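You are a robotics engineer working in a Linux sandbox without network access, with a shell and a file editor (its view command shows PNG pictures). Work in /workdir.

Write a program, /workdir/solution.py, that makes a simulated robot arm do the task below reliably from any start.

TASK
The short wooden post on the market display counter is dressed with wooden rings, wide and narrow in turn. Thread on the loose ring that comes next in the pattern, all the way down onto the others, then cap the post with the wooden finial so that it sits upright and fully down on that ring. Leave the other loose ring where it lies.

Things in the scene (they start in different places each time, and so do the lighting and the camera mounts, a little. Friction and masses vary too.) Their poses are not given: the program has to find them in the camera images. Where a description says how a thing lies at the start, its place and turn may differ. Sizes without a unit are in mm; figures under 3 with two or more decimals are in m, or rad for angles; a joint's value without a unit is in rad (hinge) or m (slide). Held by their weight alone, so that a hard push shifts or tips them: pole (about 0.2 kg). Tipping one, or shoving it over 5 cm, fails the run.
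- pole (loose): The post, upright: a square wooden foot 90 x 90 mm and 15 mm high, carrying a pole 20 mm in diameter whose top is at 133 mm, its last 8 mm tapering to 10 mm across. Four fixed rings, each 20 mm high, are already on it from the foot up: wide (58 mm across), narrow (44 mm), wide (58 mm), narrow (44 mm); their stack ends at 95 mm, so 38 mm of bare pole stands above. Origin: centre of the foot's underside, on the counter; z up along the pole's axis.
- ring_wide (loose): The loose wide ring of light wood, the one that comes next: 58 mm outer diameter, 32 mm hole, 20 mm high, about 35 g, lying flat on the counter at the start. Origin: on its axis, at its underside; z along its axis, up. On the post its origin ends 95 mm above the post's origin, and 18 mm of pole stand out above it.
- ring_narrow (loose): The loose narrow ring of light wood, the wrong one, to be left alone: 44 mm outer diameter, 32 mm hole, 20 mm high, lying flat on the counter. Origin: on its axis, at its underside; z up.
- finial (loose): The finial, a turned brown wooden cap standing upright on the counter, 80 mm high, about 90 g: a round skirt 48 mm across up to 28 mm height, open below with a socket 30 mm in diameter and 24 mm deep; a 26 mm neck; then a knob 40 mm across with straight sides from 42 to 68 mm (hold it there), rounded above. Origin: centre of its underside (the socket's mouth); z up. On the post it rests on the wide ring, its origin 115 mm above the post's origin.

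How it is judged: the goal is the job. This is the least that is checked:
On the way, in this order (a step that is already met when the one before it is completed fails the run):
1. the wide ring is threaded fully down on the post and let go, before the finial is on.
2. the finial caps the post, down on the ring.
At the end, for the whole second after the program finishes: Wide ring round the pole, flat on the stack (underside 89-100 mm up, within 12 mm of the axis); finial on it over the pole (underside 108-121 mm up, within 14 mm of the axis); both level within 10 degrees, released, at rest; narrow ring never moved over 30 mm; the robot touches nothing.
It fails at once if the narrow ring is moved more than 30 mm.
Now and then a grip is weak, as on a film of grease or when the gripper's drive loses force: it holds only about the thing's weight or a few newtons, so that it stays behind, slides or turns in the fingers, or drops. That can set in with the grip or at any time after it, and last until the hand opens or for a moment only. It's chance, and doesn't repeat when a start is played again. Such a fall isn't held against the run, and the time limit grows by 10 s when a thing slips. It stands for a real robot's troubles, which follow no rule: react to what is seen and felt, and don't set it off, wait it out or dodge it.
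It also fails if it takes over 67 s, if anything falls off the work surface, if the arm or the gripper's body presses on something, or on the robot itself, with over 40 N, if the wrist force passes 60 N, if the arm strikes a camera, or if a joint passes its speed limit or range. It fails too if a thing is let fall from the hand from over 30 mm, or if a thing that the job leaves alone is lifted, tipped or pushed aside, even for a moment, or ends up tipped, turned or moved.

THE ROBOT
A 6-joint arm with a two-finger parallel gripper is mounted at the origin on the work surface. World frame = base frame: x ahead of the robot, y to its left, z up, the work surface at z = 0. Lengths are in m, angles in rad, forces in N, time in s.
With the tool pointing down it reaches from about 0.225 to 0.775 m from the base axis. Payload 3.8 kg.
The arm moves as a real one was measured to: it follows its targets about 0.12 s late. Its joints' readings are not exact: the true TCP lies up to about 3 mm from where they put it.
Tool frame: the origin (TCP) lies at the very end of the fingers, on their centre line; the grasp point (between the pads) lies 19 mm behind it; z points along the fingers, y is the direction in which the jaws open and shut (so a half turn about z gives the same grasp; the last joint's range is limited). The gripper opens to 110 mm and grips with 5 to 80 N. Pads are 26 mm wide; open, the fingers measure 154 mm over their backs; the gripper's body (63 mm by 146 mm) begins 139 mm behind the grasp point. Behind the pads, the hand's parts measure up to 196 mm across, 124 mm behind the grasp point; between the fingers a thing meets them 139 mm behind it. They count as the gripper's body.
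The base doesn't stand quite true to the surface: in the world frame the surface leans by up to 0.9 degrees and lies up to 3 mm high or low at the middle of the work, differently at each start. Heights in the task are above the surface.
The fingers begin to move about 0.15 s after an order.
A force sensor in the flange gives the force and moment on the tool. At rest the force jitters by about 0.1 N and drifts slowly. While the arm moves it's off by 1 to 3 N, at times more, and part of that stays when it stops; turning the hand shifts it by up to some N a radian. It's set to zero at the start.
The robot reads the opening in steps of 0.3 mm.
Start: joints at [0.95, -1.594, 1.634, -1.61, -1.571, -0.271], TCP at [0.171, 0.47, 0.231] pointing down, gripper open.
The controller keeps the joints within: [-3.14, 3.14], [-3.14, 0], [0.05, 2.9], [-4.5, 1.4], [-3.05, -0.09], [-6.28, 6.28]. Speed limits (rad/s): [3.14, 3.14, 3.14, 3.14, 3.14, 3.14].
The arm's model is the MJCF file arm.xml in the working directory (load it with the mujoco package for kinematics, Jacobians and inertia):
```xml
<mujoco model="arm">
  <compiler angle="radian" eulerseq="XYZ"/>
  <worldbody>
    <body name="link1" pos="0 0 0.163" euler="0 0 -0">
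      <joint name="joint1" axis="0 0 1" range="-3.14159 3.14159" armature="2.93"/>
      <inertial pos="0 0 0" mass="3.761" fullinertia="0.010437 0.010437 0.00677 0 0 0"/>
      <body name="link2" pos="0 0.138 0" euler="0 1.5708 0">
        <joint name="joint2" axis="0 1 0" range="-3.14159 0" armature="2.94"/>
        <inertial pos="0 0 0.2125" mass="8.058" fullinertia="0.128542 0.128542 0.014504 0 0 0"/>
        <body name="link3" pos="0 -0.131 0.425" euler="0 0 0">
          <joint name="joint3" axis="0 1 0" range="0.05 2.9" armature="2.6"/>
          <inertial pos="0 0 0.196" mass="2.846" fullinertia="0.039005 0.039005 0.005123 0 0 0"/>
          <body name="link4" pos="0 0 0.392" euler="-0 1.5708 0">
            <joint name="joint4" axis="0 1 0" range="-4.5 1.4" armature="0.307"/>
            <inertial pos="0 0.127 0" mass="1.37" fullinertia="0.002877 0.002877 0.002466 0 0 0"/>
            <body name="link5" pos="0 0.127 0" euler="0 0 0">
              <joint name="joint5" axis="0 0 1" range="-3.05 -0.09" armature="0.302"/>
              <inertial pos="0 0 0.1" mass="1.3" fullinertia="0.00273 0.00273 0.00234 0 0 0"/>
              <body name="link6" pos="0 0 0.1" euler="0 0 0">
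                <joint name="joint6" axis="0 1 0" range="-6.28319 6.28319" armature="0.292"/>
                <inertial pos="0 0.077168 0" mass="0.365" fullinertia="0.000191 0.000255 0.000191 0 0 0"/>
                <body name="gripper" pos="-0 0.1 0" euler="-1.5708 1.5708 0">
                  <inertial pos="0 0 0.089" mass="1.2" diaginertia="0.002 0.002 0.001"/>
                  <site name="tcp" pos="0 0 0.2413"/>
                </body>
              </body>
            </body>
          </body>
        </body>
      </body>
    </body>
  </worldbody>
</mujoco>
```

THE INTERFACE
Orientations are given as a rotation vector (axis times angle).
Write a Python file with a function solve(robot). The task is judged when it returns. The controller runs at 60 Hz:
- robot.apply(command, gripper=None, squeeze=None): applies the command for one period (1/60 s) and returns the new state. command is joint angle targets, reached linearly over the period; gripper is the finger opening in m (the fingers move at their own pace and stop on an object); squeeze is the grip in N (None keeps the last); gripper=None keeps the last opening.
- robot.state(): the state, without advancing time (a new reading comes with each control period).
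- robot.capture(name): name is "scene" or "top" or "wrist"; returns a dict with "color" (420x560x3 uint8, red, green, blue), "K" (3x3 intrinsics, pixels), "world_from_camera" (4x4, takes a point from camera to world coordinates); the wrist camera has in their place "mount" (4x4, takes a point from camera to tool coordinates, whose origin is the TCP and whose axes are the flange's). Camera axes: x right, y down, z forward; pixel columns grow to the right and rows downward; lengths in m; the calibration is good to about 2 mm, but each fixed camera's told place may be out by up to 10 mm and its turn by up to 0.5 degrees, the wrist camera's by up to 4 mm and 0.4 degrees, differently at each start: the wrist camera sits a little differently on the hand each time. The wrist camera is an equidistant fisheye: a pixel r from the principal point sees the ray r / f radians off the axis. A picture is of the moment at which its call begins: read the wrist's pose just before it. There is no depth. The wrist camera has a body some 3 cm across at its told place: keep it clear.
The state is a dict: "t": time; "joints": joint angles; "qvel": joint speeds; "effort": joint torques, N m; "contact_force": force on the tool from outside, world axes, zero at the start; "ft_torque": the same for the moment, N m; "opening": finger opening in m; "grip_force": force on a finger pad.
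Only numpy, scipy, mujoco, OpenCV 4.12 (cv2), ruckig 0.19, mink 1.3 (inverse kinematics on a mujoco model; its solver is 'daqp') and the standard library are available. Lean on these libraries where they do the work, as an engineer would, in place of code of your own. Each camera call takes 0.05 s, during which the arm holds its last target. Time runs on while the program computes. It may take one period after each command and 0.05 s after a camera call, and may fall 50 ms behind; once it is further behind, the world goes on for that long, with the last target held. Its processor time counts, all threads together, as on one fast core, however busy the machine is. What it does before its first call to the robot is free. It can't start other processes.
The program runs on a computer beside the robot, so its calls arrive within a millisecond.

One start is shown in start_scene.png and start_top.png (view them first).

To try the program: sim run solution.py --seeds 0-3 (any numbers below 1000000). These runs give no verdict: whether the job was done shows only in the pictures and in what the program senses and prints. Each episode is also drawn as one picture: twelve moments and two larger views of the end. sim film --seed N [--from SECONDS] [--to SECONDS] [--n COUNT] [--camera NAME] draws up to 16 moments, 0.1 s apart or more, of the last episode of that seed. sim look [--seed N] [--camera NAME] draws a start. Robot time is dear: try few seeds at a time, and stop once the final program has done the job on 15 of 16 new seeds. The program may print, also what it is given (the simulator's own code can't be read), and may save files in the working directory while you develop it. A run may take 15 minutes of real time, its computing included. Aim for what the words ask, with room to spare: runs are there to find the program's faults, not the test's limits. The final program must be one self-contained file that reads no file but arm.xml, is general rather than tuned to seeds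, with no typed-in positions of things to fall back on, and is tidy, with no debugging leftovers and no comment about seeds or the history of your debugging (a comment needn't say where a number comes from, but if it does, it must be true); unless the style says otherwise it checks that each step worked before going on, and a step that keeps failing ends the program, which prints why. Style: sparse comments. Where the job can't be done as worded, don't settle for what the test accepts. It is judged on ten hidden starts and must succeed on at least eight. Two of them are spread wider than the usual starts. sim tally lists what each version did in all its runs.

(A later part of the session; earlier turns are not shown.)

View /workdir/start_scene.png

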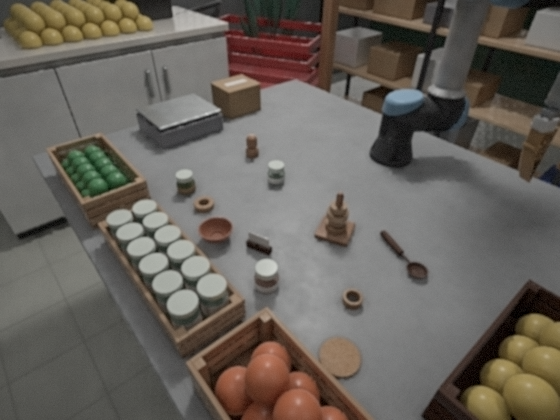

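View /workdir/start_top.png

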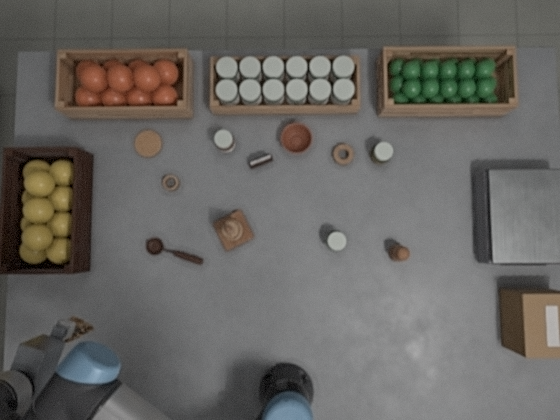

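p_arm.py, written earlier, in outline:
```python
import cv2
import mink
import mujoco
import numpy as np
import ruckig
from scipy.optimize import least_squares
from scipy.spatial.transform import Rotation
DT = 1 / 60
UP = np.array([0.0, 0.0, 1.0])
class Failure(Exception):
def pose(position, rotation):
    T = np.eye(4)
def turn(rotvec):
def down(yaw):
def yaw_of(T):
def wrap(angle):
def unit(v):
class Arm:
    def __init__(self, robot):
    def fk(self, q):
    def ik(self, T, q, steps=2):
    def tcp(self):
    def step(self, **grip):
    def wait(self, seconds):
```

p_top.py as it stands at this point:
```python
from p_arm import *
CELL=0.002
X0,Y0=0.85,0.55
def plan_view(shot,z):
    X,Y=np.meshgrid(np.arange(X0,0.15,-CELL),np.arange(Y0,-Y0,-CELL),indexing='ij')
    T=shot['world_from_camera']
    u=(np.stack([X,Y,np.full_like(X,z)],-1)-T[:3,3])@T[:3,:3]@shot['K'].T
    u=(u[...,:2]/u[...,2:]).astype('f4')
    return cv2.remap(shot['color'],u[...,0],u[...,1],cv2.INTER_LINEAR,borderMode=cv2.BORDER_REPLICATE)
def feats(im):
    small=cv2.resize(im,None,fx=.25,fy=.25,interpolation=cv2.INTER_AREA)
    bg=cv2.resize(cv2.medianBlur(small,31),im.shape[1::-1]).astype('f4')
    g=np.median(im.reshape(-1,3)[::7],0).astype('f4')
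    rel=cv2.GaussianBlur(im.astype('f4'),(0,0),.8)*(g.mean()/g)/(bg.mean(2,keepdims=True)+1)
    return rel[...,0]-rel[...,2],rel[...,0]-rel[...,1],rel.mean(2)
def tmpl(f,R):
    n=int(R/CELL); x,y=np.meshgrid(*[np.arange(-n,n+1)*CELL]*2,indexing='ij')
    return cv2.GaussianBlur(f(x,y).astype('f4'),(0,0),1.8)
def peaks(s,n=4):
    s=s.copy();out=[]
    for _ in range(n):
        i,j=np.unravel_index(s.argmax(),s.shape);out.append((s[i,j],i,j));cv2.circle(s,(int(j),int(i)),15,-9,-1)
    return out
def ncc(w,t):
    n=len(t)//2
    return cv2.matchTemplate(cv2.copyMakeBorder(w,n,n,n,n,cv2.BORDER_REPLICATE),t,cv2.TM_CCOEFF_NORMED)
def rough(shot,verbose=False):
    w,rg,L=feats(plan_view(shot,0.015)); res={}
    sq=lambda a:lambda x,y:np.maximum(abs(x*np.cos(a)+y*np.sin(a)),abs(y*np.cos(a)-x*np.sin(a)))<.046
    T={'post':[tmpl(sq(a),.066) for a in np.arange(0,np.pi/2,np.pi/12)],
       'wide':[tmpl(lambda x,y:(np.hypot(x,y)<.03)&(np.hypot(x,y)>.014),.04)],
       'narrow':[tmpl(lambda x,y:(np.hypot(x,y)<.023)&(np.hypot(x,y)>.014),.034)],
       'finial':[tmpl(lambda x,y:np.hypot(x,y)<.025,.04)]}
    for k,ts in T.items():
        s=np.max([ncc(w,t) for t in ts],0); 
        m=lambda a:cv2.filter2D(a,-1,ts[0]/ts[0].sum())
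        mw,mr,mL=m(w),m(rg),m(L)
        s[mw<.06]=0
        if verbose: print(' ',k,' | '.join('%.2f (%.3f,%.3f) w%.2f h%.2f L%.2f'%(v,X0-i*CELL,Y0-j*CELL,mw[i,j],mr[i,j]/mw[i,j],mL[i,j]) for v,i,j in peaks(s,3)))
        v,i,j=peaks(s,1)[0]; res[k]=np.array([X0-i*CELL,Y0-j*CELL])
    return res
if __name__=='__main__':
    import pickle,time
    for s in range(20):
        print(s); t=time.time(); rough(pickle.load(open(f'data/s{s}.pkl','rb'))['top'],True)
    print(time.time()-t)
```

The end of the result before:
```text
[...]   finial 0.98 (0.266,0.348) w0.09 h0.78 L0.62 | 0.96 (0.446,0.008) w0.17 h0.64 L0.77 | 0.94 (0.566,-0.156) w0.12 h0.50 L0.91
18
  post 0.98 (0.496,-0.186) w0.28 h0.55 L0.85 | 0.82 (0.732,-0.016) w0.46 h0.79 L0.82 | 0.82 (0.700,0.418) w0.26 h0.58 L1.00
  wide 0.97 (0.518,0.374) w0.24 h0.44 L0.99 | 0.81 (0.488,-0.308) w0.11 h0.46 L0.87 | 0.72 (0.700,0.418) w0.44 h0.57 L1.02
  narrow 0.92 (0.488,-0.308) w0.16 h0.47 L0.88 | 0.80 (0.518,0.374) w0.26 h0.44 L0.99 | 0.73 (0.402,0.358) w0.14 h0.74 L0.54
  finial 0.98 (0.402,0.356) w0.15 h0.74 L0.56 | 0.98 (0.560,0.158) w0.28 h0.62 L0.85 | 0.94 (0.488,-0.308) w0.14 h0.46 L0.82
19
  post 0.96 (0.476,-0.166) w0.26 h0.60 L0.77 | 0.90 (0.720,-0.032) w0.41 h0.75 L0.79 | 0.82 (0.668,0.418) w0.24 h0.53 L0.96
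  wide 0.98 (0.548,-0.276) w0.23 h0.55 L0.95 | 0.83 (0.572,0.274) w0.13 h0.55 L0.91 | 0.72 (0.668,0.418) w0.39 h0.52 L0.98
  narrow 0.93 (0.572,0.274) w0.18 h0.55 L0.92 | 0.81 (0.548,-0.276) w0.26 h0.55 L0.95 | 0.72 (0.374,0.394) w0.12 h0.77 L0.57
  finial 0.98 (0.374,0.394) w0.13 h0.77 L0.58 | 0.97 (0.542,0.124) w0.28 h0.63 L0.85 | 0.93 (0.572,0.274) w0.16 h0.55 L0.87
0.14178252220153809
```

```bash
cd /workdir; sed -i "s/        s\[mw<.06\]=0/        s[mw<.06]=0\n        if k=='finial': s[(mw<.15)|(mL<.62)|(mr>.7*mw)|(mr<.56*mw)]=0/" p_top.py
cat > tail1.py <<'E'
def solve(robot):
    import pickle
    a=Arm(robot); top=robot.capture('top'); r=rough(top); log=[]
    k='%06d'%(abs(top['world_from_camera'][0,3])*1e6); print(k,r,yaw_of(a.target))
    def snap(n):
        a.wait(.35); T=a.tcp(); c=robot.capture('wrist'); log.append((n,T,c,r[n])); print(n,a.state['t'],(T-a.target)[:3,3].round(4),a.state['contact_force'].round(2))
    y=yaw_of(a.target)
    for n,z in (('post',.17),('wide',.10),('finial',.13)):
        a.move(pose([*r[n],.2],down(y))); a.move(pose([*r[n],z],down(y))); snap(n)
        if n=='post':
            a.move(pose([*r[n],z],down(y+3.1))); snap(n)
        a.move(pose([*r[n],.2],down(y)))
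    pickle.dump(log,open(f'data/w{k}.pkl','wb'))
E
(cat p_arm.py; sed -e '1d' -e '/__main__/,$d' p_top.py; cat tail1.py) > t1.py; sim run t1.py --seeds 0-2
cat > showw.py <<'E'
import pickle,glob,cv2,numpy as np
rows=[np.hstack([c['color'] for n,T,c,r in pickle.load(open(f,'rb'))]) for f in sorted(glob.glob('data/w*.pkl'))]
cv2.imwrite('pics/w.png',np.vstack(rows)[...,::-1])
E
python showw.py
```

View /workdir/pics/w.png

```text
seed 0: ran (14.04 s, 0.09 s of it while the program computed)
  peaks (forces smoothed over 0.04 s; joint_speed as a share of its limit): {'wrist_N': 1.83, 'joint_speed': 0.63}
  printed:
    425875 {'post': array([0.592, 0.064]), 'wide': array([ 0.548, -0.1  ]), 'narrow': array([0.58, 0.23]), 'finial': array([ 0.496, -0.312])} -1.9205843268305123
    post 2.875 [0. 0. 0.] [ 0.04  0.07 -0.31]
    post 5.2917 [-0. -0. -0.] [ -5.19 -20.93   0.29]
    wide 9.3083 [-0.  0.  0.] [-0.93 -0.46  0.19]
    finial 12.0583 [ 0.  0. -0.] [ 0.54  0.29 -0.42]
seed 1: ran (15.37 s, 0.09 s of it while the program computed)
  peaks (forces smoothed over 0.04 s; joint_speed as a share of its limit): {'wrist_N': 1.85, 'joint_speed': 0.63}
  printed:
    434472 {'post': array([ 0.644, -0.056]), 'wide': array([ 0.552, -0.296]), 'narrow': array([0.444, 0.074]), 'finial': array([0.604, 0.238])} -1.920596326798988
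    post 3.1917 [-0.  0.  0.] [-0.23  0.56  0.52]
    post 5.6083 [ 0. -0. -0.] [-8.35 12.    0.93]
    wide 9.8417 [-0.  0. -0.] [0.19 1.04 1.23]
    finial 13.3917 [-0. -0.  0.] [0.04 0.57 0.61]
seed 2: ran (14.06 s, 0.09 s of it while the program computed)
  peaks (forces smoothed over 0.04 s; joint_speed as a share of its limit): {'wrist_N': 1.84, 'joint_speed': 0.63}
  printed:
    418199 {'post': array([0.446, 0.124]), 'wide': array([ 0.442, -0.194]), 'narrow': array([0.582, 0.298]), 'finial': array([ 0.64 , -0.114])} -1.9205963266377781
    post 2.525 [0. 0. 0.] [-0.46 -0.03  0.65]
    post 4.9417 [-0. -0. -0.] [-3.69  1.82  0.54]
    wide 9.325 [-0.  0. -0.] [-0.06 -0.8   0.22]
    finial 12.075 [0. 0. 0.] [ 0.68 -0.47  0.81]
seed 0 drawn, picture: /workdir/pics/film_25_0.png
seed 1 drawn, picture: /workdir/pics/film_25_1.png
seed 2 drawn, picture: /workdir/pics/film_25_2.png
3 run
```

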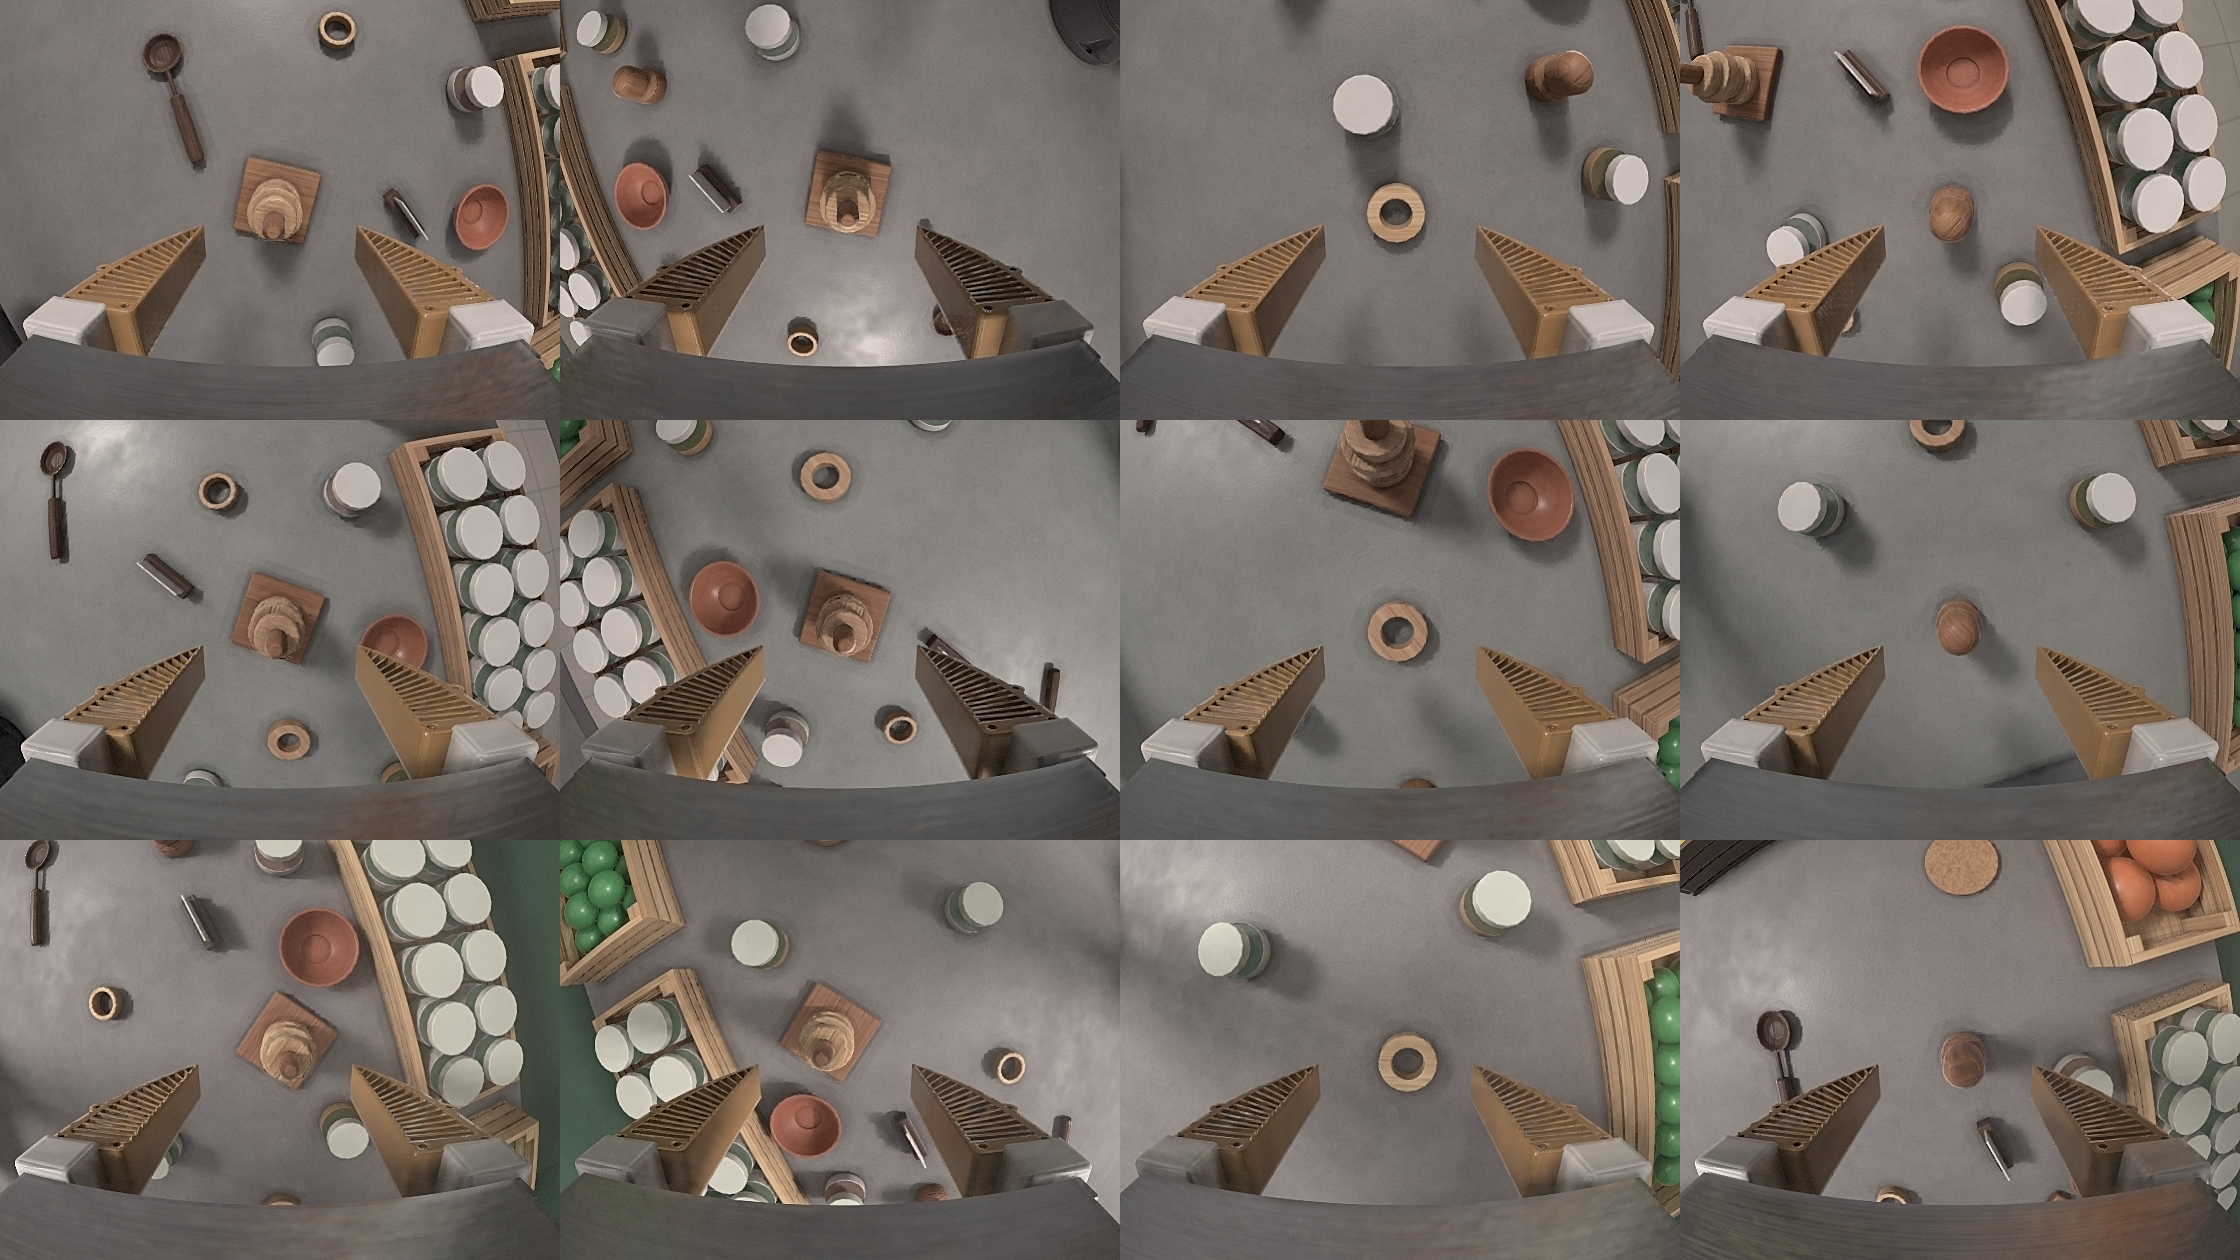

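```bash
cd /workdir; cat > showz.py <<'E'
import pickle,glob,cv2,numpy as np
L=[pickle.load(open(f,'rb')) for f in sorted(glob.glob('data/w*.pkl'))]
z=lambda im,x,y:cv2.resize(im[y-55:y+55,x-55:x+55],None,fx=4,fy=4,interpolation=cv2.INTER_CUBIC)
rows=[np.hstack([z(c['color'],280,205) for n,T,c,r in l]) for l in L]
rows[0]=np.hstack([rows[0],z(L[0][1][2]['color'],80,85)]);rows[1]=np.hstack([rows[1],z(L[0][2][2]['color'],440,75)]);rows[2]=np.hstack([rows[2],z(L[0][3][2]['color'],56,80)])
cv2.imwrite('pics/w.png',np.vstack(rows)[...,::-1])
E
python showz.py
```

View /workdir/pics/w.png

View /workdir/pics/film_25_0.png

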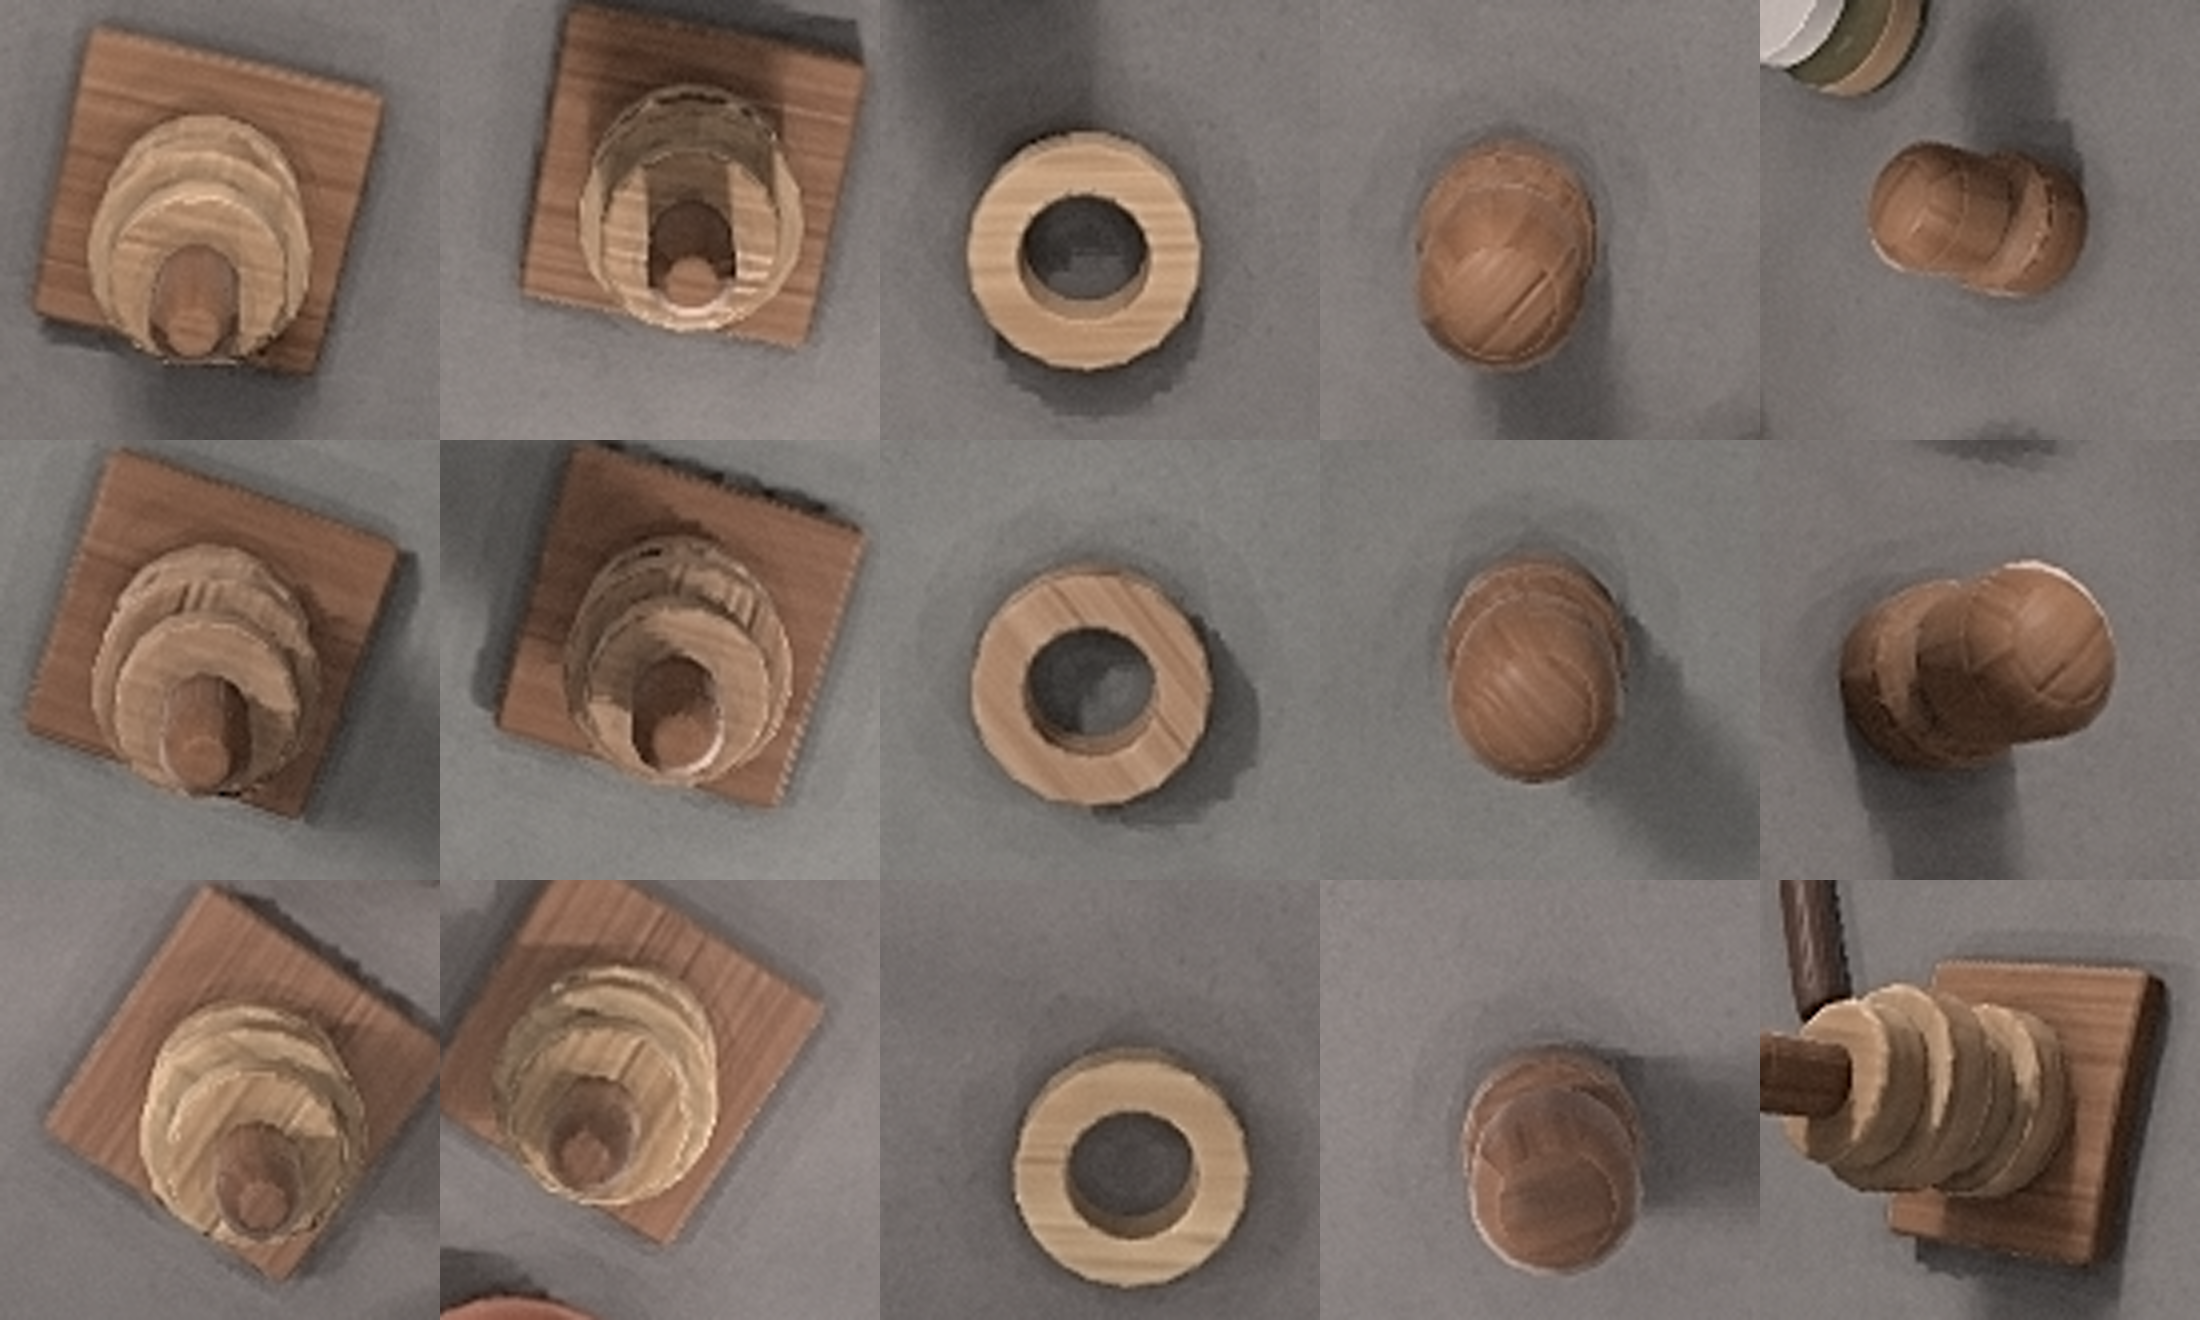

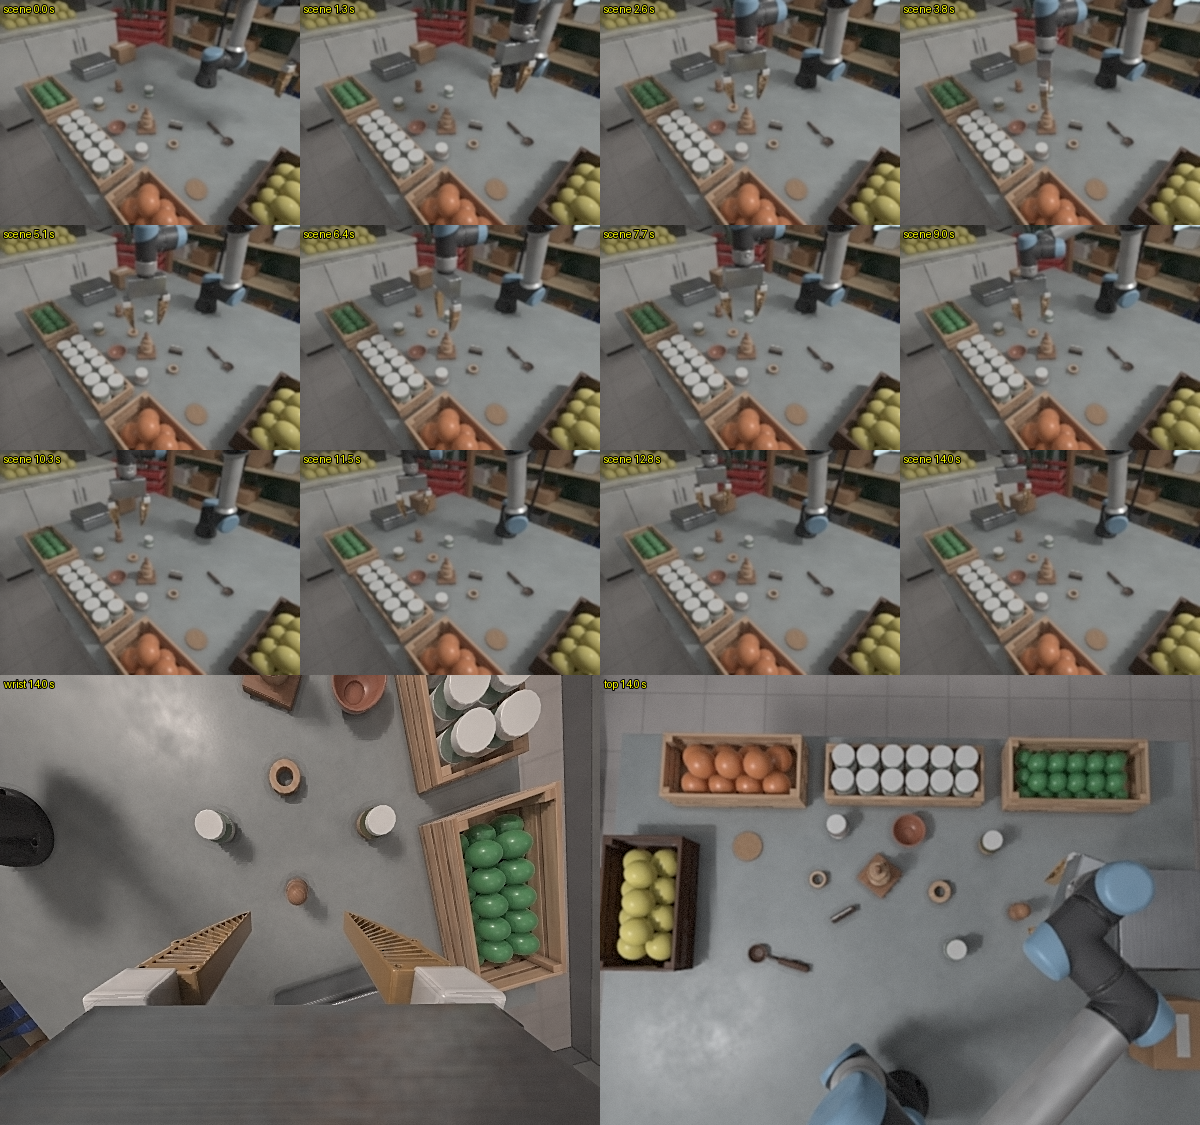

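```bash
cd /workdir; cat > p_fit.py <<'E'
from p_arm import *


class Shape:
    """A turned solid: outline (radius, height) in mm from the bottom up, a bore and a square foot."""

    def __init__(self, outline, rims, bore=0, foot=None):
        self.outline, self.rims = np.array(outline) / 1000, np.array(rims) / 1000
        self.bore, self.foot = bore / 1000, foot and np.array(foot) / 1000
        self.height = self.outline[-1, 1]

    def contains(self, p):
        r, z, skin = np.hypot(p[..., 0], p[..., 1]), p[..., 2], 3e-4
        solid = r < np.interp(z, self.outline[:, 1], self.outline[:, 0]) - skin
        if self.bore:
            solid &= r > self.bore + skin
        if self.foot is not None:
            solid |= (np.abs(p[..., :2]).max(-1) < self.foot[0] - skin) & (z < self.foot[1] - skin)
        return solid & (z > skin) & (z < self.height - skin)

    def edges(self, eye):
        """Points and tangents of the edges that show from eye, in the shape's frame."""
        points, tangents = [], []
        for r, z in self.rims:
            a = np.linspace(0, 2 * np.pi, int(2000 * r) + 8, endpoint=False)
            points.append(np.c_[r * np.cos(a), r * np.sin(a), np.full_like(a, z)])
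            tangents.append(np.c_[-np.sin(a), np.cos(a), 0 * a])
        for (r0, z0), (r1, z1) in zip(self.outline, self.outline[1:]):
            if z1 - z0 < 1e-3:
                continue
            c = (r0 + (r1 - r0) / (z1 - z0) * (eye[2] - z0)) / max(np.hypot(*eye[:2]), 1e-9)
            if abs(c) < 1:
                for a in np.arctan2(eye[1], eye[0]) + np.arccos(c) * np.array([-1, 1]):
                    ends = np.array([[r * np.cos(a), r * np.sin(a), z] for r, z in ((r0, z0), (r1, z1))])
                    line = np.linspace(*ends, int((z1 - z0) / 0.006) + 3)[1:-1]
                    points.append(line)
                    tangents.append(np.tile(unit(ends[1] - ends[0]), (len(line), 1)))
        if self.foot is not None:
            half, top = self.foot
            along = np.linspace(-0.88, 0.88, 20) * half
            for k in range(4):
                R = turn(k * np.pi / 2 * UP)
                for z in (0, top):
                    points.append(np.c_[np.full(20, half), along, np.full(20, z)] @ R.T)
                    tangents.append(np.tile(R[:, 1], (20, 1)))
        points, tangents = np.vstack(points), np.vstack(tangents)
        rays = unit(eye - points)[:, None] * np.geomspace(0.001, 0.13, 40)[:, None]
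        seen = ~self.contains(points[:, None] + rays).any(1)
        return points[seen], tangents[seen]


def stacked(*parts):
    return [p for r, z0, z1 in parts for p in ((r, z0 + 0.01), (r, z1))]


STACK = [(29, 15, 35), (22, 35, 55), (29, 55, 75), (22, 75, 95)]
STACK_RIMS = [(29, 16), (29, 34), (29, 56), (29, 74), (22, 94)]
POST = Shape(stacked(*STACK, (10, 95, 125)) + [(5, 133)],
             STACK_RIMS + [(10, 95), (10, 125), (5, 133)], foot=(45, 15))
RING = Shape(stacked((29, 0, 20)), [(29, 1), (29, 19), (16, 1), (16, 19)], bore=16)
FINIAL = Shape(stacked((24, 0, 28), (13, 28, 42), (20, 42, 68)) + [(17, 75), (10, 80)],
               [(24, 0), (24, 27), (20, 43), (20, 68)])


class View:
    """A wrist picture, reduced to the strength of its edges in each direction."""

    def __init__(self, shot, tcp):
        self.tcp, self.K, self.camera = tcp, shot["K"], tcp @ shot["mount"]
        self.color = shot["color"]
        r, g, b = cv2.split(np.log(cv2.GaussianBlur(shot["color"].astype("f4"), (0, 0), 0.9) + 12))
        # Hue counts for more than brightness, which also changes at shadows and in the grain.
        self.tones = cv2.merge([0.15 * (r + g + b), 1.5 * (r - b), 3 * (r - 2 * g + b) / 2])
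        self.gx = cv2.Sobel(self.tones, -1, 1, 0, scale=1 / 8)
        self.gy = cv2.Sobel(self.tones, -1, 0, 1, scale=1 / 8)

    def project(self, points):
        p = (points - self.camera[:3, 3]) @ self.camera[:3, :3]
        return self.K[:2, 2] + self.K[0, 0] * unit(p[..., :2]) * np.arctan2(np.hypot(p[..., :1], p[..., 1:2]), p[..., 2:])

    def contour(self, shape, T):
        points, tangents = shape.edges((self.camera[:3, 3] - T[:3, 3]) @ T[:3, :3])
        pixels = self.project(place(T, points))
        along = unit(self.project(place(T, points + 1e-4 * tangents)) - pixels)
        return points, pixels, along[:, ::-1] * [1, -1]

    def strength(self, pixels, normals):
        """pixels: points x samples x 2; normals: points x 2."""
        at = pixels.astype("f4")
        n = normals.astype("f4")[:, None, None]
        g = cv2.remap(self.gx, at, None, cv2.INTER_LINEAR) * n[..., 0] + cv2.remap(self.gy, at, None, cv2.INTER_LINEAR) * n[..., 1]
        return np.sqrt(np.einsum("ijk,ijk->ij", g, g))


def place(T, points):
    return points @ T[:3, :3].T + T[:3, 3]


def search(view, shape, guesses, reach):
    """The guess, shifted sideways by up to reach, whose edges match the picture best."""
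    best = (-1, None)
    steps = np.arange(-reach, reach + 1e-6, 0.0015)
    shifts = np.stack(np.meshgrid(steps, steps, [0.0]), -1).reshape(-1, 3)
    for T in guesses:
        _, pixels, normals = view.contour(shape, T)
        middle = place(T, shape.height / 2 * UP)
        offsets = view.project(middle + shifts) - view.project(middle)
        every = max(1, len(pixels) // 70)
        score = np.minimum(view.strength(pixels[::every, None] + offsets, normals[::every]), 0.09).mean(0)
        if score.max() > best[0]:
            best = (score.max(), pose(T[:3, 3] + shifts[score.argmax()], T[:3, :3]))
    return best[1]


def refine(views, shape, start, slack):
    """Fit the shape's edges to the views; returns its pose and the share of its edges that were found."""
    def moved(x):
        return pose(start[:3, 3] + x[:3], turn(x[3:]) @ start[:3, :3])

    x = np.zeros(6)
    for reach in (4, 3, 2, 2):
        steps = np.arange(-reach, reach + 0.01, 0.25)
        matches = []
        for view in views:
            points, pixels, normals = view.contour(shape, moved(x))
            g = view.strength(pixels[:, None] + steps[:, None] * normals[:, None], normals)
            peak = np.zeros_like(g)
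            peak[:, 1:-1] = g[:, 1:-1] * (g[:, 1:-1] >= g[:, :-2]) * (g[:, 1:-1] >= g[:, 2:])
            k = (peak * np.exp(-0.5 * (steps / reach) ** 2)).argmax(1)
            weight = np.minimum(peak[np.arange(len(k)), k] / 0.08, 1)
            matches.append((view, points, pixels + steps[k, None] * normals, normals, weight))

        def misses(x):
            T = moved(x)
            return np.concatenate([((v.project(place(T, p)) - q) * n).sum(1) for v, p, q, n, _ in matches])

        weights = np.concatenate([m[-1] for m in matches])
        x = least_squares(lambda x: np.r_[weights * misses(x), x / slack], x, x_scale=slack,
                          loss="soft_l1", f_scale=0.4, max_nfev=5).x
    return moved(x), np.mean((np.abs(misses(x)) < 1) & (weights > 0.35))
E
cat > tfit.py <<'E'
from p_fit import *
import pickle,glob,time
np.set_printoptions(precision=1,suppress=True)
def draw(v,sh,T,k=4,h=55):
    _,px,_=v.contour(sh,T); c=np.clip(px.mean(0).astype(int),h,[560-h,420-h])
    im=cv2.resize(v.color[c[1]-h:c[1]+h,c[0]-h:c[0]+h],None,fx=k,fy=k,interpolation=cv2.INTER_CUBIC)
    for p in (px-c+h+.5)*k-.5: cv2.circle(im,tuple(np.round(p).astype(int).tolist()),1,(0,255,0),-1)
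    return im
if __name__=='__main__':
  rows=[]
  for f in sorted(glob.glob('data/w*.pkl')):
    row=[];vs=[]
    for n,T,c,r in pickle.load(open(f,'rb')):
        t=time.process_time(); v=View(c,T); sh={'post':POST,'wide':RING,'finial':FINIAL}[n]
        gs=[pose([*r,0],turn(a*UP)) for a in (np.arange(0,np.pi/2,np.pi/24) if n=='post' else [0])]
        S=search(v,sh,gs,.03); F,q=refine([v],sh,S,np.array([.01,.01,.01,.005,.005,.1]))
        print(n,r*1000,F[:3,3]*1000,np.degrees(F[:2,2]),'%.2f'%q,'%.2fs'%(time.process_time()-t)); row.append(draw(v,sh,F)); vs.append(v)
        if len(vs)==2:
            F,q=refine(vs,sh,F,np.array([.01,.01,.01,.005,.005,.1]));print(' both',F[:3,3]*1000,q)
    rows.append(np.hstack(row))
  cv2.imwrite('pics/w.png',np.vstack(rows)[...,::-1])
E
python tfit.py
```

View /workdir/pics/w.png

```text
post [446. 124.] [439.8 119.1   0.8] [-0. -0.] 0.65 0.15s
post [446. 124.] [436.8 125.9  -0.2] [ 0.2 -0.4] 0.70 0.14s
 both [436.3 124.9   3.5] 0.4553805774278215
wide [ 442. -194.] [ 437.8 -197.4   -6.1] [-0.  0.] 0.87 0.03s
finial [ 640. -114.] [ 629.6 -119.2  -12.4] [-0.   0.3] 0.57 0.03s
post [592.  64.] [587.9  61.4   2.1] [ 0.2 -0.5] 0.71 0.11s
post [592.  64.] [587.4  66.8   3.2] [-0.2 -0.2] 0.68 0.11s
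 both [587.3  64.8   8.3] 0.40854472630173566
wide [ 548. -100.] [ 547.1 -100.4    4.5] [0. 0.] 0.74 0.02s
finial [ 496. -312.] [ 495.1 -314.7  -19.5] [-0.4 -0.4] 0.71 0.03s
post [644. -56.] [650.1 -65.6   0.6] [-0.2  0. ] 0.63 0.11s
post [644. -56.] [654.1 -63.9  -2.5] [0.4 0.3] 0.75 0.12s
 both [653.1 -63.8   0.7] 0.5025575447570333
wide [ 552. -296.] [ 555.4 -312.5   -5.5] [0. 0.] 0.87 0.03s
finial [604. 238.] [602.2 219.5 -25.3] [ 0.  -0.5] 0.73 0.03s
```

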